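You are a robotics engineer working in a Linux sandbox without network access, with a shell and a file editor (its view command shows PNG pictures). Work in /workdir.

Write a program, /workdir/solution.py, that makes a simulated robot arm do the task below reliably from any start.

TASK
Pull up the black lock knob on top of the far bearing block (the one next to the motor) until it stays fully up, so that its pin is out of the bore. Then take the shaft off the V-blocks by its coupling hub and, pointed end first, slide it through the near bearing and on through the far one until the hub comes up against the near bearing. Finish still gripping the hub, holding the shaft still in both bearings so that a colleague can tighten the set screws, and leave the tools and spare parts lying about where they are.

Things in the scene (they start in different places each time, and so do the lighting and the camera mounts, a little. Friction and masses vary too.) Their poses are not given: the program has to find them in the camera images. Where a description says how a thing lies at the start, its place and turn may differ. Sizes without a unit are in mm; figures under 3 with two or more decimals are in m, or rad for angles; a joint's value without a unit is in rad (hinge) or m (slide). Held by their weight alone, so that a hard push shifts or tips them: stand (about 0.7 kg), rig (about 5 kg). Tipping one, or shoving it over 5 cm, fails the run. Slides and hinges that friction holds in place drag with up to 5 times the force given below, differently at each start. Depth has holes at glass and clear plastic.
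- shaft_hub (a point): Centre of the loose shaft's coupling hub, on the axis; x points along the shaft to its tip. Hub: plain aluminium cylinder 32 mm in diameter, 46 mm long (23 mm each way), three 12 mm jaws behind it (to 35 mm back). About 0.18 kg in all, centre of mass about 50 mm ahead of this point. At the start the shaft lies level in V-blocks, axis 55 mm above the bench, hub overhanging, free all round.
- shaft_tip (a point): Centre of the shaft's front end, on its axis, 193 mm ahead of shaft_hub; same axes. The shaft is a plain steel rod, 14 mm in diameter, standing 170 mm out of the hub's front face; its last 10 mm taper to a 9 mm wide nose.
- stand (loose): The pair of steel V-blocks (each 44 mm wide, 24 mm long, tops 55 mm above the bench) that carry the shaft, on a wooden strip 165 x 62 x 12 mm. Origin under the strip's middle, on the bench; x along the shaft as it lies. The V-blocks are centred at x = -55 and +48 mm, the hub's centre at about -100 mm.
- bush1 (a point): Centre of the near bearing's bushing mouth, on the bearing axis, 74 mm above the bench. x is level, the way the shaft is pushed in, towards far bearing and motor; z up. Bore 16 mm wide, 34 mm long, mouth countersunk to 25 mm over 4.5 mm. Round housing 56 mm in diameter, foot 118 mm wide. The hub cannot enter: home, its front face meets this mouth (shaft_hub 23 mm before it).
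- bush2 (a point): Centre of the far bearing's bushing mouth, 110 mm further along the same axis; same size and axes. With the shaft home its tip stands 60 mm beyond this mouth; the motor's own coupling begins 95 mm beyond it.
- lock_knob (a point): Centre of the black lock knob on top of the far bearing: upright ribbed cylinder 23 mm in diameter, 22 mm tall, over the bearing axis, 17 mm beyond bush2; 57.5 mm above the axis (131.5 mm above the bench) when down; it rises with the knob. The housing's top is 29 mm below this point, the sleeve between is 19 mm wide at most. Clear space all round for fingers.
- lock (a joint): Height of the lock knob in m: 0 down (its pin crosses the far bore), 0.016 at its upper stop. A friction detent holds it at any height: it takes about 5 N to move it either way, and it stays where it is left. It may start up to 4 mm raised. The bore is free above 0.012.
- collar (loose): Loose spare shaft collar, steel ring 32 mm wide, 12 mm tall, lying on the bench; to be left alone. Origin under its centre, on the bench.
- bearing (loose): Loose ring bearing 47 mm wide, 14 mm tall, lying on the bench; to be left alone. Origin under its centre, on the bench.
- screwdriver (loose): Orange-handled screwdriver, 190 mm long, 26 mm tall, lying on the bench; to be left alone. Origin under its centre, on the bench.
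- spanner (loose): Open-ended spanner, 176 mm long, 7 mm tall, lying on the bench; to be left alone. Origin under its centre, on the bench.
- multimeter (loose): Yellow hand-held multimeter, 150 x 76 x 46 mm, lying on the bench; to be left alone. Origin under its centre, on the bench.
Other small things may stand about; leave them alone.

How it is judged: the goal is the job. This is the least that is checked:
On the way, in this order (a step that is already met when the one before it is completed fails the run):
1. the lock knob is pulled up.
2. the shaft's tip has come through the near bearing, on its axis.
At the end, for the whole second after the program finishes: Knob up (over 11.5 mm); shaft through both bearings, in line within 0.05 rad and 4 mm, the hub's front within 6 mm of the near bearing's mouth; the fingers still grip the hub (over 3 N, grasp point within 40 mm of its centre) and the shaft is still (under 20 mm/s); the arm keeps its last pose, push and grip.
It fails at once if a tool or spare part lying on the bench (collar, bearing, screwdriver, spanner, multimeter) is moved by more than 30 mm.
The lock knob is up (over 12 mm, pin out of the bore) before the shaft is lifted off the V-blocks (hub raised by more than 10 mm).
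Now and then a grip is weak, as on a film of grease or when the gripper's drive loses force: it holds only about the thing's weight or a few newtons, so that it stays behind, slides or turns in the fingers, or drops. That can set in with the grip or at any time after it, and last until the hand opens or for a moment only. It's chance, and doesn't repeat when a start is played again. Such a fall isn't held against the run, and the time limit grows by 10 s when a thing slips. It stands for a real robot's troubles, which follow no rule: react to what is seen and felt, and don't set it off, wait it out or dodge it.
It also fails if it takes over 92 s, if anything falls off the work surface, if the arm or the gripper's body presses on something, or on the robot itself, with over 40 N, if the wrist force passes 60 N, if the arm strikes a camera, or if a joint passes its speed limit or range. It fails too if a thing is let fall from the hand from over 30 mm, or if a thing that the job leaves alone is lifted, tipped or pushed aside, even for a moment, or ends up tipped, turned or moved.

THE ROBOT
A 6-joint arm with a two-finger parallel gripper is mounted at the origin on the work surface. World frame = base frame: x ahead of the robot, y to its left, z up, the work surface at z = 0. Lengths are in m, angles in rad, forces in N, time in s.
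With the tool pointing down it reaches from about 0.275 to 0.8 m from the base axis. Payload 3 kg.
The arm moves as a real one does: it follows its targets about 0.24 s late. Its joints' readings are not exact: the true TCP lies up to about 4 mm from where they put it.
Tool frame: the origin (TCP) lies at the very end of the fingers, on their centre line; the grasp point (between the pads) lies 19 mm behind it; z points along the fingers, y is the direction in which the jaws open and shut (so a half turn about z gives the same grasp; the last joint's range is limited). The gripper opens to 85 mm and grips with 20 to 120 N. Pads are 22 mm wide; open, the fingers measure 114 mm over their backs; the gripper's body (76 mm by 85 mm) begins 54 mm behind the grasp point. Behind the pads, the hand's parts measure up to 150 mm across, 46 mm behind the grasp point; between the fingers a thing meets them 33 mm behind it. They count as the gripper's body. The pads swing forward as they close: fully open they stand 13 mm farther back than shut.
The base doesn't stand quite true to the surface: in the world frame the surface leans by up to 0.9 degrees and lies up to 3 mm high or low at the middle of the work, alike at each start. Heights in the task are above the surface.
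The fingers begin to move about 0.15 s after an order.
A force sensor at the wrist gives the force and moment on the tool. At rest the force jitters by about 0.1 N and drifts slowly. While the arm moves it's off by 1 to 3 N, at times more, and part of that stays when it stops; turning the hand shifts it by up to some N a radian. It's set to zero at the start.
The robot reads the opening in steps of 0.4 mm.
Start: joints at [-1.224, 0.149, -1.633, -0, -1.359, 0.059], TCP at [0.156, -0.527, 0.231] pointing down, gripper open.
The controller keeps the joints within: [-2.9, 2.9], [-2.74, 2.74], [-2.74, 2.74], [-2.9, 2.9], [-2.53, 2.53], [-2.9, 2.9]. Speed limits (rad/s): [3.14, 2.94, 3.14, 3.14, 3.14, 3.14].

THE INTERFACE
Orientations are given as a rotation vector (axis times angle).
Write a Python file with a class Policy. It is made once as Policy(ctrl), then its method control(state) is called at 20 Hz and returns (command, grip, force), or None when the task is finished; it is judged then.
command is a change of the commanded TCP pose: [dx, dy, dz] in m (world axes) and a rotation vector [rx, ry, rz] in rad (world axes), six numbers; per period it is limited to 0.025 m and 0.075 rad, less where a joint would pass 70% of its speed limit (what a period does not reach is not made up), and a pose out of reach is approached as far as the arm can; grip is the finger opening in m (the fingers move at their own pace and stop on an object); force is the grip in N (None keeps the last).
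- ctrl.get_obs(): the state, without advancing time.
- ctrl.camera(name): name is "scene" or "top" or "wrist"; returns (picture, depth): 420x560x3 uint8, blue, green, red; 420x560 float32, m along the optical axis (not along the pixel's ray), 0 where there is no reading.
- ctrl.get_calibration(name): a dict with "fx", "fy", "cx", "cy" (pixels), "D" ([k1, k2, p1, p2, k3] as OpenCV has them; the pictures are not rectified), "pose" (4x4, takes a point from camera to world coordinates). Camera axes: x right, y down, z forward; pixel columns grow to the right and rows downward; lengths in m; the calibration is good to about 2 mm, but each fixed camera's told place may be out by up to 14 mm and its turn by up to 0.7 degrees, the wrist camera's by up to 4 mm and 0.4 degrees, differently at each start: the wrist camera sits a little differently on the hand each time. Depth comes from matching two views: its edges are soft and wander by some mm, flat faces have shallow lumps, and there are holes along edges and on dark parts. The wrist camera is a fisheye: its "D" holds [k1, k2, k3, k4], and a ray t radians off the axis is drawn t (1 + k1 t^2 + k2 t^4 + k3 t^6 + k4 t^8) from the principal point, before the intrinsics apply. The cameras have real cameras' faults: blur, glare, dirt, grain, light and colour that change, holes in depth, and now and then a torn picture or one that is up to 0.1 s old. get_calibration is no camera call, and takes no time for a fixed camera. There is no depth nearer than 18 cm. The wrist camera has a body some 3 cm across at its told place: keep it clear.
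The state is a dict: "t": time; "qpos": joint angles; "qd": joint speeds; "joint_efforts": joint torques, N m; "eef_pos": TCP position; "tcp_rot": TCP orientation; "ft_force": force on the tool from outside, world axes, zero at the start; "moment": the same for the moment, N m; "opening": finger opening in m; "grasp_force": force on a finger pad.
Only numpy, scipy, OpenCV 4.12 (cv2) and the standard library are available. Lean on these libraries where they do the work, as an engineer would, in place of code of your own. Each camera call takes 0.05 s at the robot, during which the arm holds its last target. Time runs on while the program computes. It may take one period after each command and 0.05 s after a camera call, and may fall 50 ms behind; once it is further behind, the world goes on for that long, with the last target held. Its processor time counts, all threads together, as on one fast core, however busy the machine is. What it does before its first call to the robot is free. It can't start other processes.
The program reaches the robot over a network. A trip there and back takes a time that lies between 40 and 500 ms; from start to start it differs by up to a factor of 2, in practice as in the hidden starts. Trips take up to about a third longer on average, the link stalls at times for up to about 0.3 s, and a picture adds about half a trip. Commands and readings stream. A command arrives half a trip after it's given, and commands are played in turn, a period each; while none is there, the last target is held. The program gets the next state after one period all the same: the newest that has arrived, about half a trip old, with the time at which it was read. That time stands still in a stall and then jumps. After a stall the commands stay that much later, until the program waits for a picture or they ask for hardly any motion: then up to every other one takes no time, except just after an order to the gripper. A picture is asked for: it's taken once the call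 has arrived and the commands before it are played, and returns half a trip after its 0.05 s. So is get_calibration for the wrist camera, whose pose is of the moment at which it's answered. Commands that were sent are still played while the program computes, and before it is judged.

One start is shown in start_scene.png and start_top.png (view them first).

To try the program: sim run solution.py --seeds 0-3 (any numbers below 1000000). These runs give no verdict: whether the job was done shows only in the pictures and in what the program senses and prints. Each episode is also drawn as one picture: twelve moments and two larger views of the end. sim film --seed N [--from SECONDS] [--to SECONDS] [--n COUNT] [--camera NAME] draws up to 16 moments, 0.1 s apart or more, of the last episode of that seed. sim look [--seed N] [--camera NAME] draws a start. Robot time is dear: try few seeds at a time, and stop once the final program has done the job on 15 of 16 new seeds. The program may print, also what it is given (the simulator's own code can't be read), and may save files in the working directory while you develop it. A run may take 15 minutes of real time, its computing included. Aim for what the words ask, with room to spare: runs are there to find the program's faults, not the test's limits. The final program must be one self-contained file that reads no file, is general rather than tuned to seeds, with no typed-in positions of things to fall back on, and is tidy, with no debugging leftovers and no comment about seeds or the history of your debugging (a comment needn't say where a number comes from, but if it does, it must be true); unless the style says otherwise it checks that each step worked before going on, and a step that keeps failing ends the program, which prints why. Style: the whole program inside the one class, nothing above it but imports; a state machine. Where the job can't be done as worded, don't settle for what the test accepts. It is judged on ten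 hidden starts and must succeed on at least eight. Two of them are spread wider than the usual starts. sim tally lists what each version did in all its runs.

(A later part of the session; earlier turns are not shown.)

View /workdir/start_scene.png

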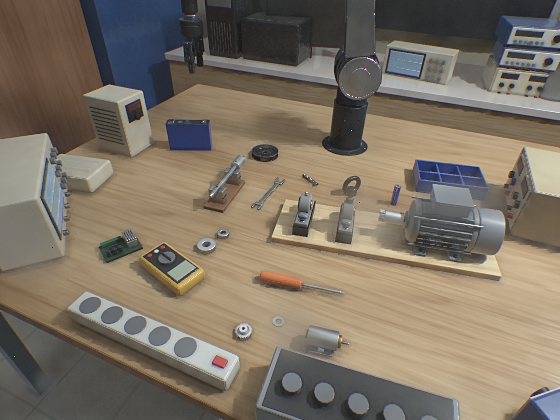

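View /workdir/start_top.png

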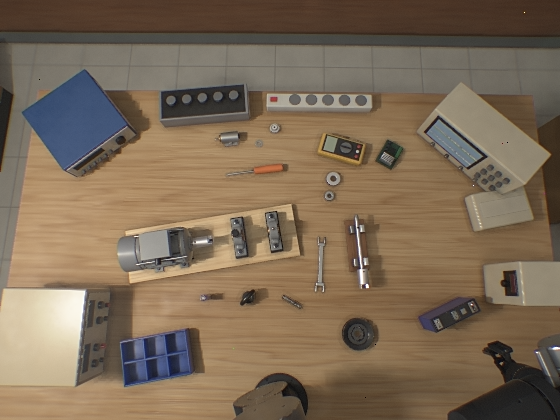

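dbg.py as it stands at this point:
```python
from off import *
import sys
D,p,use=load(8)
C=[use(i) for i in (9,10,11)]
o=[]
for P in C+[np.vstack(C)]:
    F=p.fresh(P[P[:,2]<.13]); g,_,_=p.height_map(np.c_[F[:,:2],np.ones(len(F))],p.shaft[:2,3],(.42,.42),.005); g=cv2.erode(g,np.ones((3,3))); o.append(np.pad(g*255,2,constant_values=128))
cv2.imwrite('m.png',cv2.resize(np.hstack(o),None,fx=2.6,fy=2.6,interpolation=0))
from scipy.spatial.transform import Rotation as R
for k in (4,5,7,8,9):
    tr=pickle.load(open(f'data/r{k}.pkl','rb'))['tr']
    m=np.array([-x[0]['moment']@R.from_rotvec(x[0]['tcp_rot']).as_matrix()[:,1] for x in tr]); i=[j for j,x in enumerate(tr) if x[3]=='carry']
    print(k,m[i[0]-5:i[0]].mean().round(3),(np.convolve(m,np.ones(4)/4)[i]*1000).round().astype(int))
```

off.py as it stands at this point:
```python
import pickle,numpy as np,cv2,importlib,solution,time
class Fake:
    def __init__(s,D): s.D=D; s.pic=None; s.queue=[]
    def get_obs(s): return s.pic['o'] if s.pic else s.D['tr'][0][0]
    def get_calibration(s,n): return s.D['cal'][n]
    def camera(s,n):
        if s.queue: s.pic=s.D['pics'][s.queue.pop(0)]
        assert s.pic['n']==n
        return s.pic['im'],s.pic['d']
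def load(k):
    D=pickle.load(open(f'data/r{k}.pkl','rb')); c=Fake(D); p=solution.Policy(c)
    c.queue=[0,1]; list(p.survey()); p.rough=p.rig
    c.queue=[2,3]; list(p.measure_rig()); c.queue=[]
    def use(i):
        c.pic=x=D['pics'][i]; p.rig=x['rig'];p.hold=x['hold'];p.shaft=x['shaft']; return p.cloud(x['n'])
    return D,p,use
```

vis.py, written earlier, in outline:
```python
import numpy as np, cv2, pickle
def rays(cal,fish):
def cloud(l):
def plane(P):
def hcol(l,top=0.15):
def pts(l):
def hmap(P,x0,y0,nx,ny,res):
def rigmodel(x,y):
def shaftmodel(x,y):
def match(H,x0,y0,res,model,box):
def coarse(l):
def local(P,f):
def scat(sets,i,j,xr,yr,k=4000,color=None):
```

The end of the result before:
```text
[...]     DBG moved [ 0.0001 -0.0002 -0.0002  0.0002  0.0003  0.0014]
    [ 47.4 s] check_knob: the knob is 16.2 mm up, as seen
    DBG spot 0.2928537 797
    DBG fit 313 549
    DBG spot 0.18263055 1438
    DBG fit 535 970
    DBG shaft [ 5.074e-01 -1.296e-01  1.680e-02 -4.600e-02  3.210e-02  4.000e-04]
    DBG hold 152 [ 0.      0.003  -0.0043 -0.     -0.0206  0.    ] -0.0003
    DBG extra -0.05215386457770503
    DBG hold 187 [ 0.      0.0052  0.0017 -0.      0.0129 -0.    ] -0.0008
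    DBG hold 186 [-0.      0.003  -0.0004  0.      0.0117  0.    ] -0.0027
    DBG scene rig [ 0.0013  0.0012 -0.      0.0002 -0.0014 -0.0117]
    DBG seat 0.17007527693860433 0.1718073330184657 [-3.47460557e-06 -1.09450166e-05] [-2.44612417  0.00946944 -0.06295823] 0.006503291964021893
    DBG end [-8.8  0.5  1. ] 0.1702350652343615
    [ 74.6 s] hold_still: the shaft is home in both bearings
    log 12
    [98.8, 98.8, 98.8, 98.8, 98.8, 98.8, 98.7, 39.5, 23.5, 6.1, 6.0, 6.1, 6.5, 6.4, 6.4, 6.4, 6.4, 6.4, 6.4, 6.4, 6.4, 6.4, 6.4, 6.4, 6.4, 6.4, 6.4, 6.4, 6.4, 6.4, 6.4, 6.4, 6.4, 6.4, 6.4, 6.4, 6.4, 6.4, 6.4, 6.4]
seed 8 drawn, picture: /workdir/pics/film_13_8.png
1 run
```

```bash
cd /workdir; python3 plot.py 11 56 62 m.png;  python3 plot.py 10 33 48 m2.png; sim film --seed 8 --from 37 --to 45 --n 12 --camera scene
```

View /workdir/m.png

View /workdir/m2.png

View /workdir/pics/film_13_8.png

```text
picture: /workdir/pics/part_2_8.png
```

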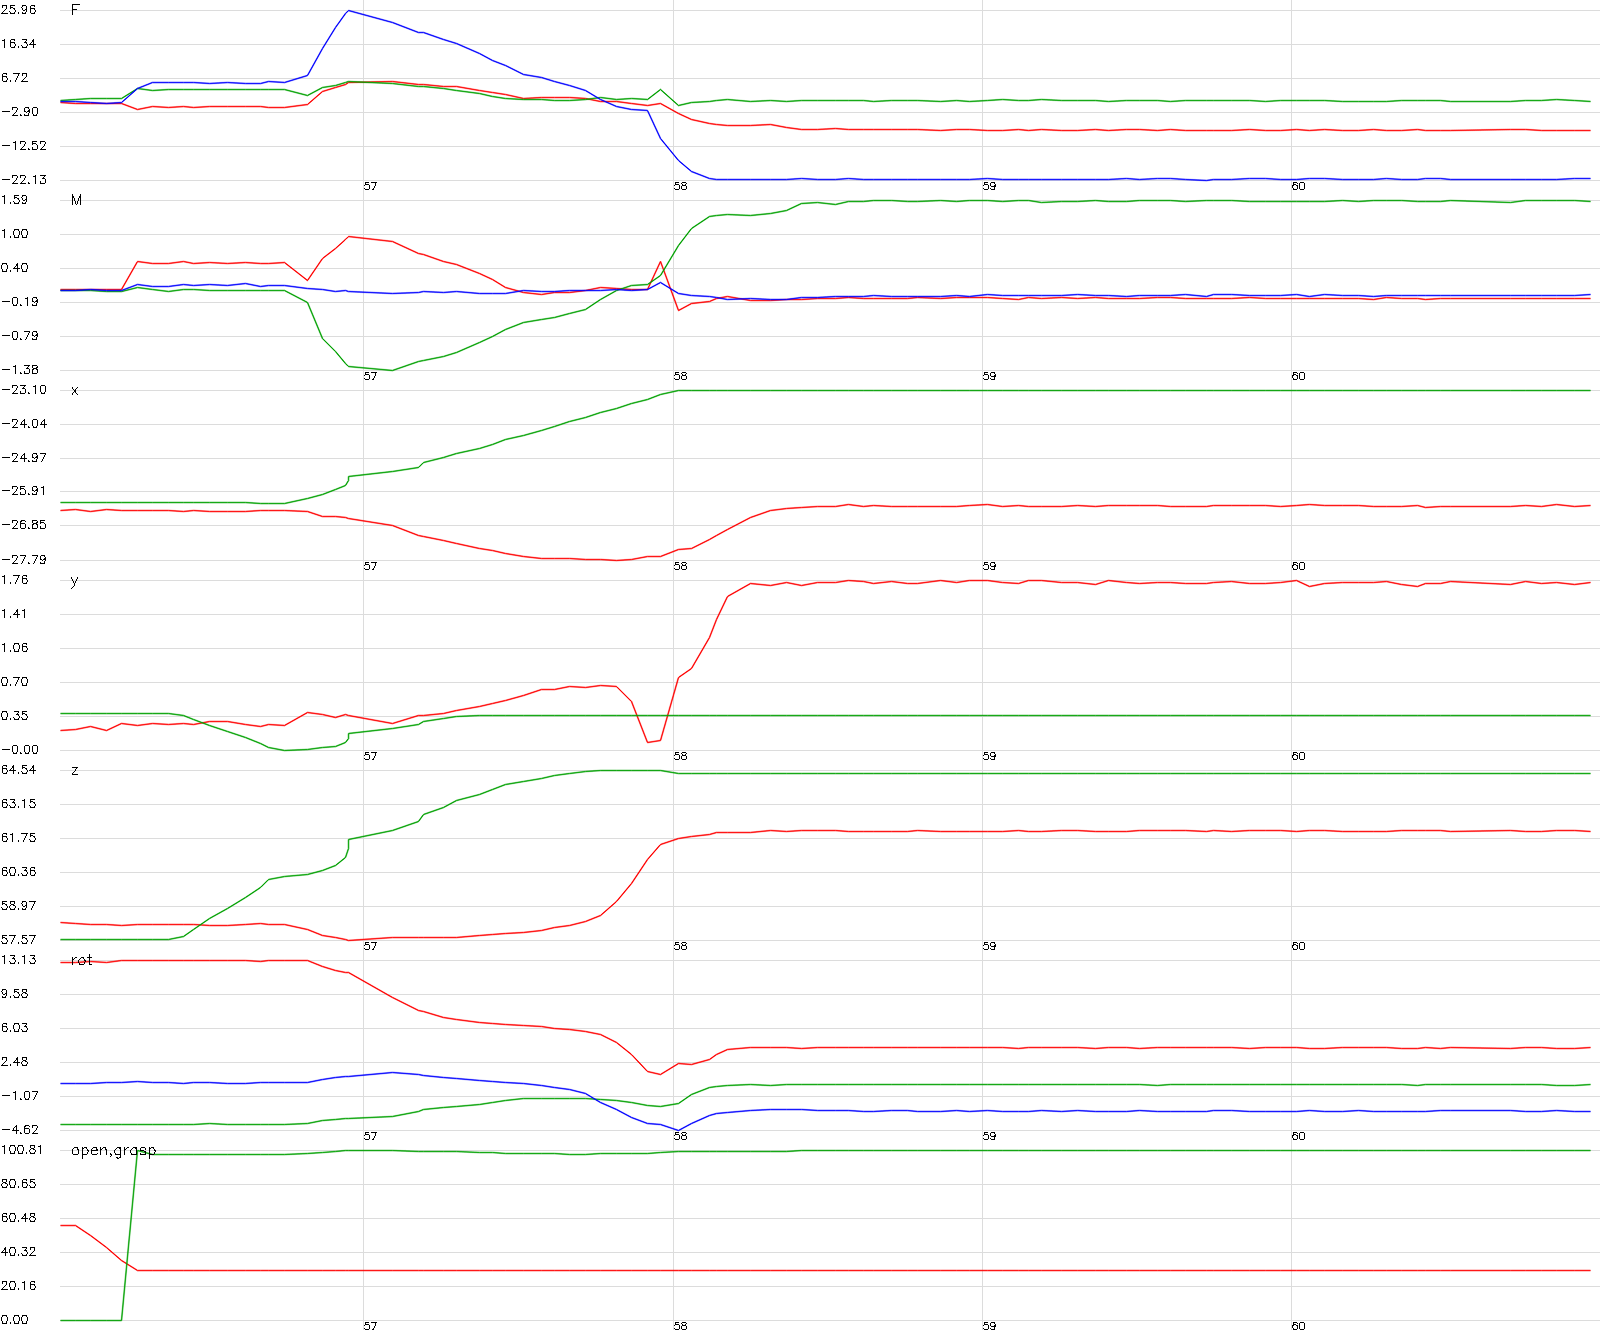

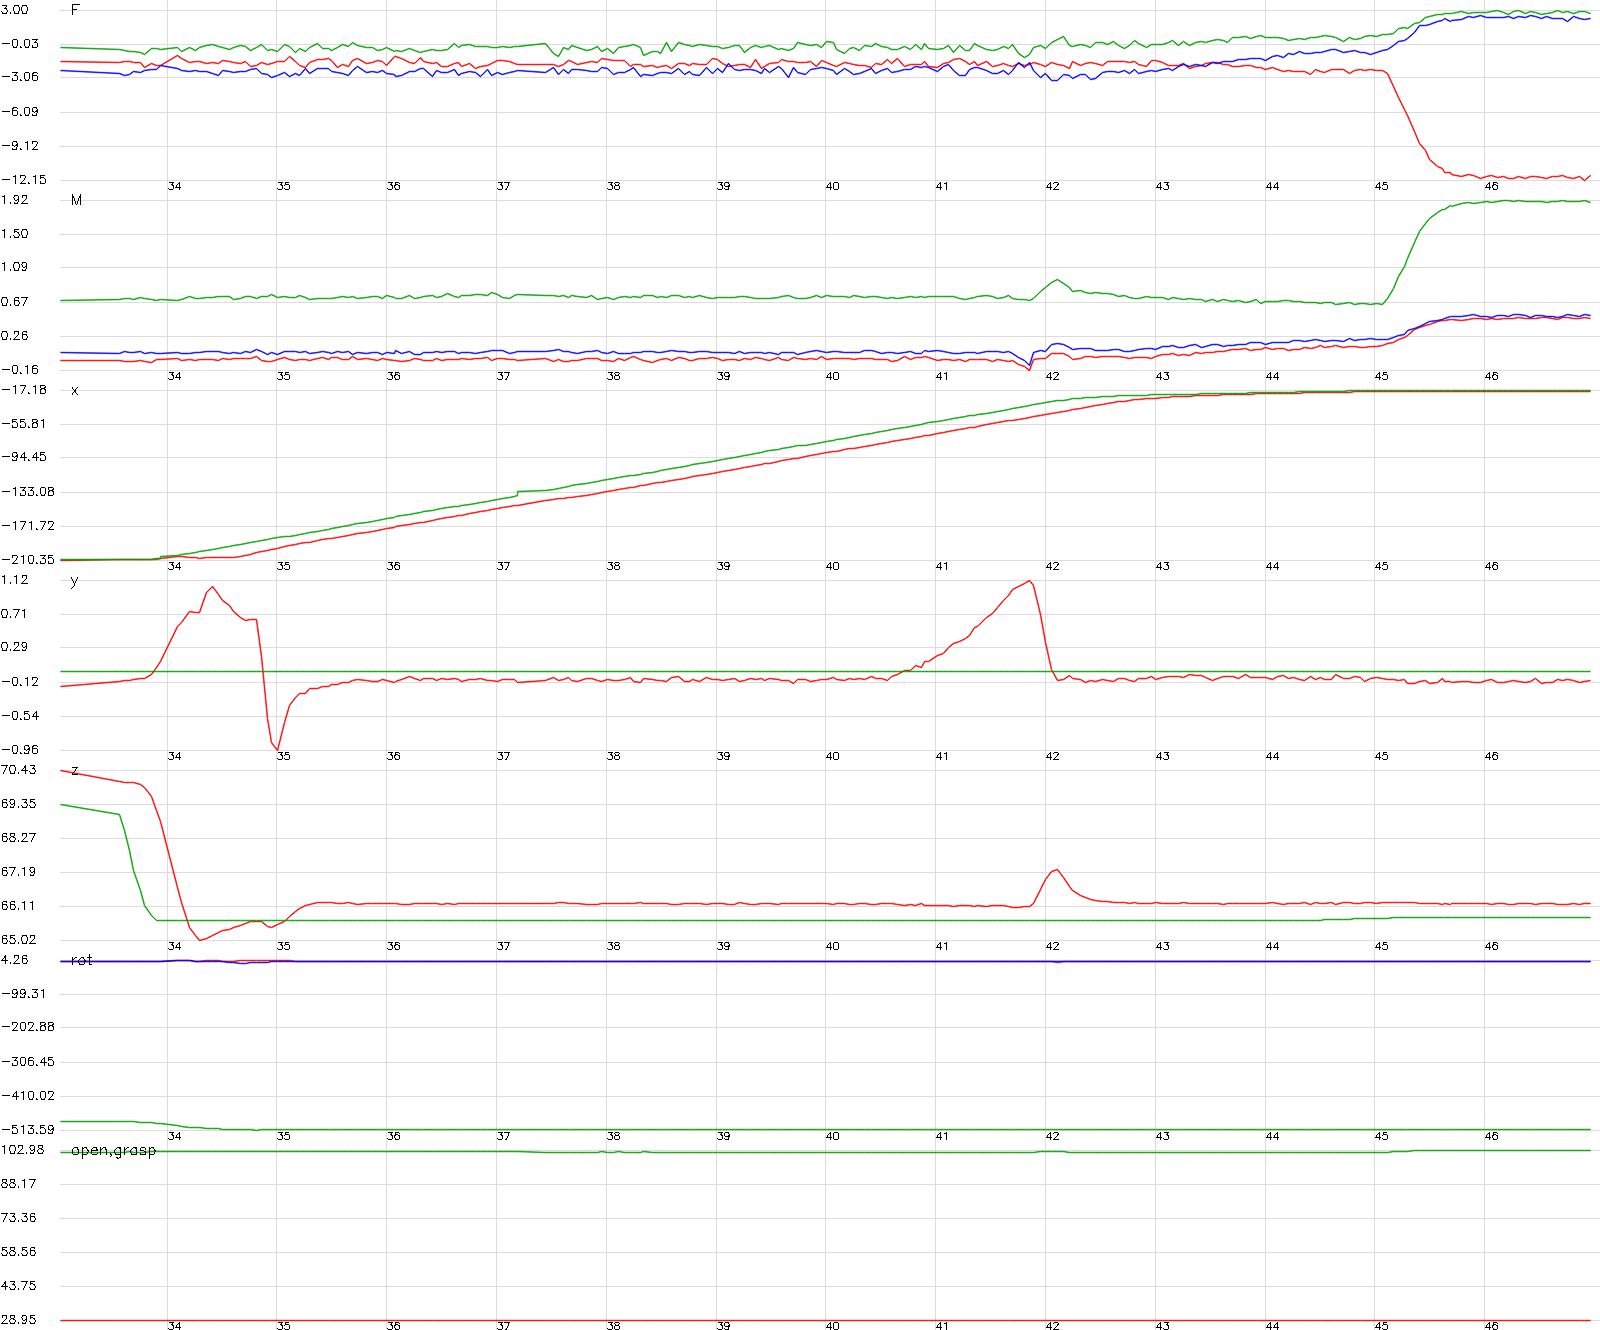

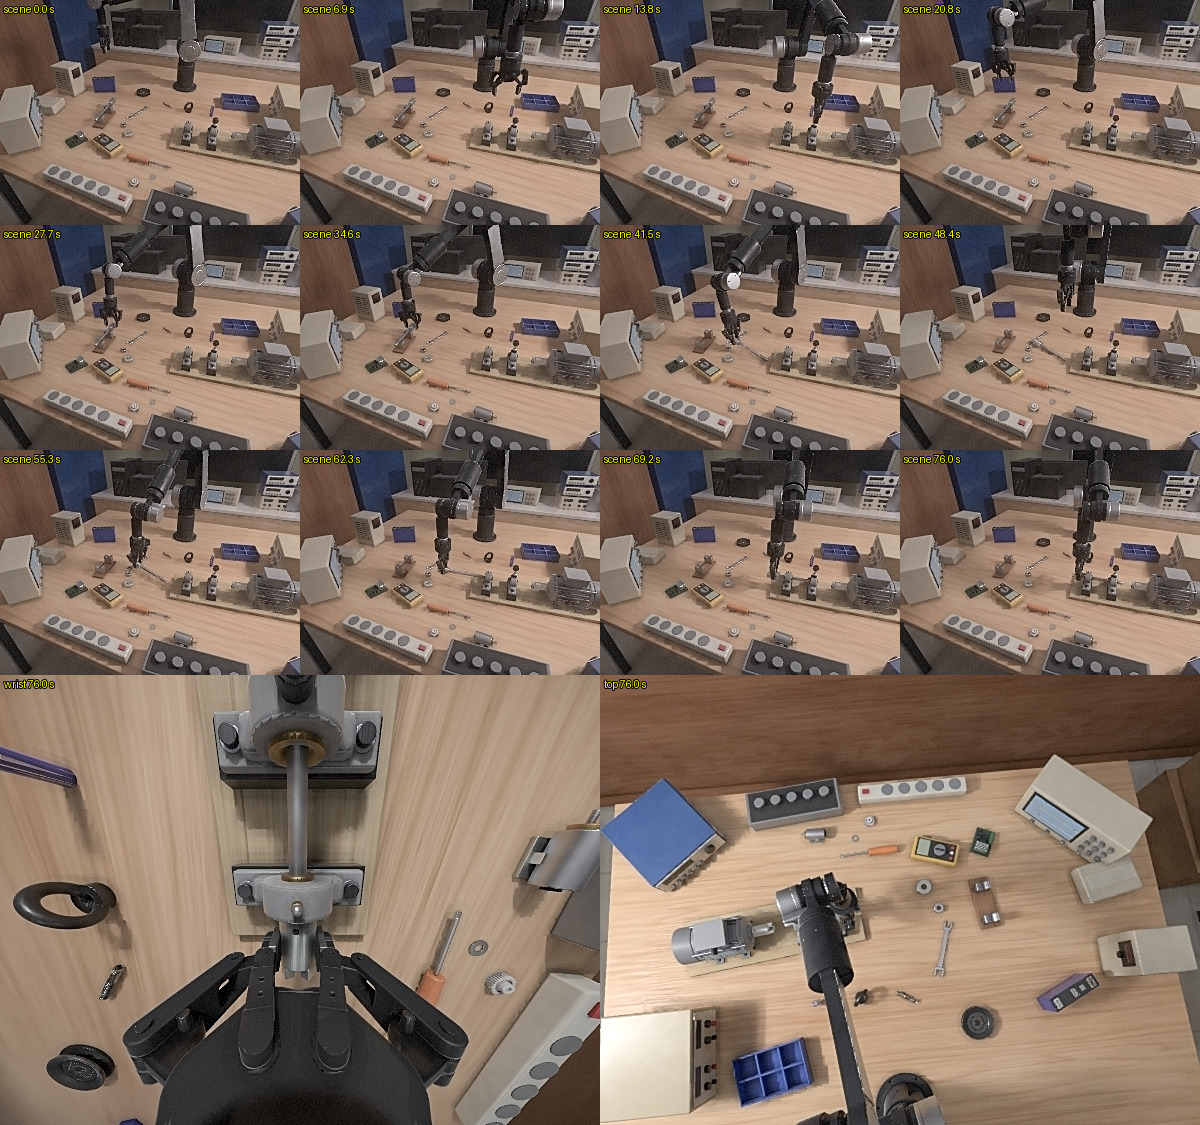

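```bash
cd /workdir; cat > dbg.py <<'E'
import pickle,numpy as np
from scipy.spatial.transform import Rotation as R
from scipy.signal import savgol_filter
np.set_printoptions(linewidth=200,suppress=True,precision=3)
def get(k):
    tr=pickle.load(open(f'data/r{k}.pkl','rb'))['tr']
    t=np.array([x[0]['t'] for x in tr]); Q=R.from_rotvec([x[0]['tcp_rot'] for x in tr]).as_matrix()
    g=lambda n:np.array([x[0][n] for x in tr])
    tl=lambda A:np.einsum('nij,ni->nj',Q,A)*[1,-1,-1]
    return tr,t,Q,g,tl
tr,t,Q,g,tl=get(12)
M=tl(g('moment'));F=tl(g('ft_force'))
for i in range(len(t)):
    if (22.5<t[i]<25 or 36.8<t[i]<39.2) and i%2: print(f"{t[i]:.2f}",tr[i][3],M[i],F[i],g('eef_pos')[i,2].round(3),round(tr[i][0]['opening'],4),round(tr[i][0]['grasp_force'],1))
X=[];Y=[]
for k in (4,5,7,9,11):
    tr,t,Q,g,tl=get(k); M=tl(g('moment'));F=tl(g('ft_force'))
    tt=np.arange(0,t[-1],.025); P=g('eef_pos')-Q[:,:,2]*0.1
    A=savgol_filter(np.stack([np.interp(tt,t,P[:,j]) for j in range(3)],1),11,2,deriv=2,delta=.025,axis=0)
    A=tl(np.stack([np.interp(t,tt,A[:,j]) for j in range(3)],1))
    i=np.array([j for j,x in enumerate(tr) if x[3]=='carry']); i=np.arange(i[0],i[-1]+5); b=slice(i[0]-5,i[0])
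    f=np.c_[F[:,0],A[:,0],Q[:,2,0]]
    sm=lambda a:np.convolve(a,np.ones(4)/4)[:len(a)]
    x=np.stack([sm(c)[i]-c[b].mean() for c in f.T],1); y=sm(M[:,1])[i]-M[b,1].mean()
    X.append(x);Y.append(y)
X=np.vstack(X);Y=np.concatenate(Y);print(Y.std(),Y.min())
for cols in ([0],[1],[2],[1,2],[0,1,2]):
    c=np.linalg.lstsq(X[:,cols],Y,rcond=None)[0]; r=Y-X[:,cols]@c; print(cols,c,r.std(),r.min(),r.max())
E
python3 dbg.py
```

```text
22.52 grasp_hub [ 0.001  0.005 -0.034] [ 1.447  0.874 -0.248] 0.062 0.0561 0.0
22.63 grasp_hub [-0.006 -0.003 -0.016] [ 1.65   0.561 -0.425] 0.054 0.0561 0.0
22.72 grasp_hub [ 0.004  0.006 -0.018] [ 1.461  0.247 -0.305] 0.049 0.0561 0.0
22.83 grasp_hub [-0.006  0.013 -0.012] [ 1.    -0.093 -0.399] 0.045 0.0561 0.0
22.93 grasp_hub [-0.01   0.018 -0.006] [1.199 0.199 0.17 ] 0.043 0.0561 0.0
23.02 grasp_hub [ 0.006  0.014 -0.021] [ 1.376  0.545 -0.161] 0.042 0.0561 0.0
23.13 grasp_hub [-0.003  0.011 -0.026] [1.641 0.276 0.379] 0.042 0.0561 0.0
23.23 grasp_hub [-0.005  0.008  0.   ] [1.518 0.135 0.139] 0.041 0.0561 0.0
23.34 grasp_hub [-0.003  0.003 -0.031] [1.486 0.271 0.064] 0.041 0.0561 0.0
23.41 grasp_hub [ 0.019 -0.009 -0.026] [1.329 0.265 0.02 ] 0.041 0.0561 0.0
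23.53 grasp_hub [ 0.004 -0.007 -0.027] [ 1.251  0.245 -0.262] 0.041 0.0441 0.0
23.62 grasp_hub [-0.203  0.121  0.104] [-0.166  0.419 -0.732] 0.041 0.0314 6.9
23.73 grasp_hub [ 0.31  -0.059  0.083] [0.94  1.846 3.546] 0.041 0.0293 98.5
23.82 lift [ 0.319 -0.051  0.049] [0.996 1.886 3.511] 0.041 0.0293 98.4
23.93 lift [ 0.314 -0.06   0.069] [1.007 1.822 3.673] 0.041 0.0293 98.4
24.03 lift [ 0.3   -0.056  0.056] [0.926 2.091 3.712] 0.041 0.0293 98.5
24.13 lift [ 0.299 -0.053  0.069] [0.817 1.752 3.392] 0.041 0.0293 98.4
24.23 lift [ 0.293 -0.063  0.058] [0.929 1.749 3.576] 0.041 0.0293 98.5
24.32 lift [-0.407 -0.11  -0.123] [ 1.623 -2.198 -0.247] 0.042 0.0293 98.6
24.43 lift [ 0.017  0.135 -0.022] [ 1.51   0.304 -2.789] 0.047 0.0293 98.8
24.53 check_hold [-0.016  0.13  -0.015] [ 1.13   0.337 -2.257] 0.057 0.0293 98.8
24.63 check_hold [-0.013  0.097 -0.035] [ 1.536  0.487 -2.057] 0.068 0.0293 98.8
24.73 check_hold [-0.012  0.105 -0.032] [ 1.334  0.135 -2.355] 0.075 0.0293 98.8
24.82 check_hold [ 0.01   0.12  -0.043] [ 1.389 -0.31  -1.689] 0.079 0.0293 98.8
24.93 check_hold [-0.016  0.124 -0.035] [ 1.299  0.173 -2.314] 0.081 0.0293 98.8
36.88 carry [ 0.002  0.112 -0.01 ] [ 1.46   0.116 -2.15 ] 0.083 0.0293 98.8
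36.98 carry [-0.005  0.095 -0.039] [ 1.369 -0.033 -2.135] 0.083 0.0293 99.0
37.09 carry [-0.012  0.105 -0.027] [ 1.138 -0.012 -2.205] 0.084 0.0293 99.0
37.19 carry [-0.005  0.129 -0.017] [ 1.788 -0.648 -1.95 ] 0.086 0.0293 99.0
37.30 carry [-0.075  0.16  -0.026] [ 0.827 -0.653 -2.165] 0.088 0.0293 99.0
37.36 carry [-0.005  0.098 -0.011] [ 1.428 -0.131 -1.641] 0.088 0.0311 99.0
37.49 carry [ 0.014  0.063 -0.011] [ 1.315 -0.054 -1.737] 0.088 0.0318 99.0
37.59 carry [-0.153  0.34  -0.17 ] [-1.759  0.747 -1.373] 0.088 0.0318 99.0
37.69 carry [-0.044  0.076 -0.016] [ 2.228  0.089 -1.759] 0.088 0.0318 99.0
37.77 carry [-0.035  0.077 -0.026] [ 1.787 -0.327 -2.125] 0.088 0.0318 99.0
37.90 carry [-0.017  0.082 -0.015] [ 1.928 -1.371 -2.005] 0.088 0.0318 99.0
37.98 carry [0.05  0.095 0.   ] [ 3.052  0.011 -1.847] 0.089 0.0318 99.0
38.08 carry [0.001 0.111 0.009] [ 0.864 -0.367 -1.218] 0.091 0.0318 99.0
38.18 carry [ 0.024  0.135 -0.017] [ 1.414 -2.1   -2.586] 0.091 0.0318 99.0
38.30 carry [ 0.016  0.11  -0.023] [ 1.255 -0.379 -1.551] 0.091 0.0318 99.0
38.40 carry [0.019 0.133 0.006] [ 1.27  -1.469 -1.517] 0.092 0.0318 99.0
38.46 check_hold [-0.004  0.105  0.006] [ 0.83  -1.25  -2.331] 0.092 0.0318 99.0
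38.58 check_hold [0.019 0.078 0.015] [ 2.429 -2.203 -1.875] 0.092 0.0318 99.0
38.70 check_hold [-0.01   0.022 -0.   ] [ 1.421 -1.086 -2.583] 0.093 0.0318 99.0
38.77 check_hold [-0.027  0.028  0.003] [ 2.145 -2.36  -2.12 ] 0.093 0.0318 99.0
38.90 check_hold [-0.007  0.046  0.005] [ 1.101 -1.638 -2.258] 0.091 0.0318 99.0
39.00 check_hold [0.001 0.026 0.   ] [ 1.422 -1.324 -1.641] 0.09 0.0318 99.0
39.06 check_hold [-0.005  0.005 -0.006] [ 1.752 -1.526 -0.979] 0.089 0.0318 99.0
0.023931160295357565 -0.06658264089050464
[0] [-0.032] 0.017325597667292112 -0.06243997677777512 0.04708368214084385
[1] [0.107] 0.011641675328589118 -0.029761066261652192 0.02288813683892968
[2] [0.443] 0.02265447223919043 -0.056785681574755886 0.06622397685647542
[1, 2] [0.108 0.513] 0.010266587329712232 -0.022647650949309435 0.02939979920897178
[0, 1, 2] [-0.013  0.09   0.471] 0.008513508796552006 -0.023548688061035918 0.023164408775452096
```

```bash
cd /workdir; python3 -c "
from off import *
from vis import scat,stack
D,p,use=load(12)
o=[];ims=[]
for i,x in enumerate(D['pics']):
  if x['step']=='check_hold' and len(ims)<3:
    P=use(i); T=np.linalg.inv(p.tool()@p.hold); S=[]
    for A in (P,p.fresh(P)):
      L=p.apply(T,A); S.append(L[(abs(L[:,1])<.012)])
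    o.append(scat(S,0,2,(-.06,.26),(-.11,.03),3000)); p.seen_hold(P)
    d=cv2.applyColorMap(np.clip((x['d']-.8)*600,0,255).astype(np.uint8),cv2.COLORMAP_TURBO)
    ims.append(cv2.resize(np.hstack([x['im'][110:250,150:330],d[110:250,150:330]]),(1080,424),interpolation=0))
cv2.imwrite('m.png',np.hstack([stack(o)[:1260],np.vstack(ims)[:1260]]))
" | grep hold
```

View /workdir/m.png

```text
DBG hold 110 [-0.003   0.0049 -0.0117  0.      0.1904 -0.    ] -0.0482
DBG hold 128 [ 0.      0.0028  0.0011 -0.      0.022   0.    ] -0.0031
DBG hold 190 [-3.000e-04  3.100e-03 -5.000e-04  0.000e+00  5.282e-01  0.000e+00] -0.0978
```

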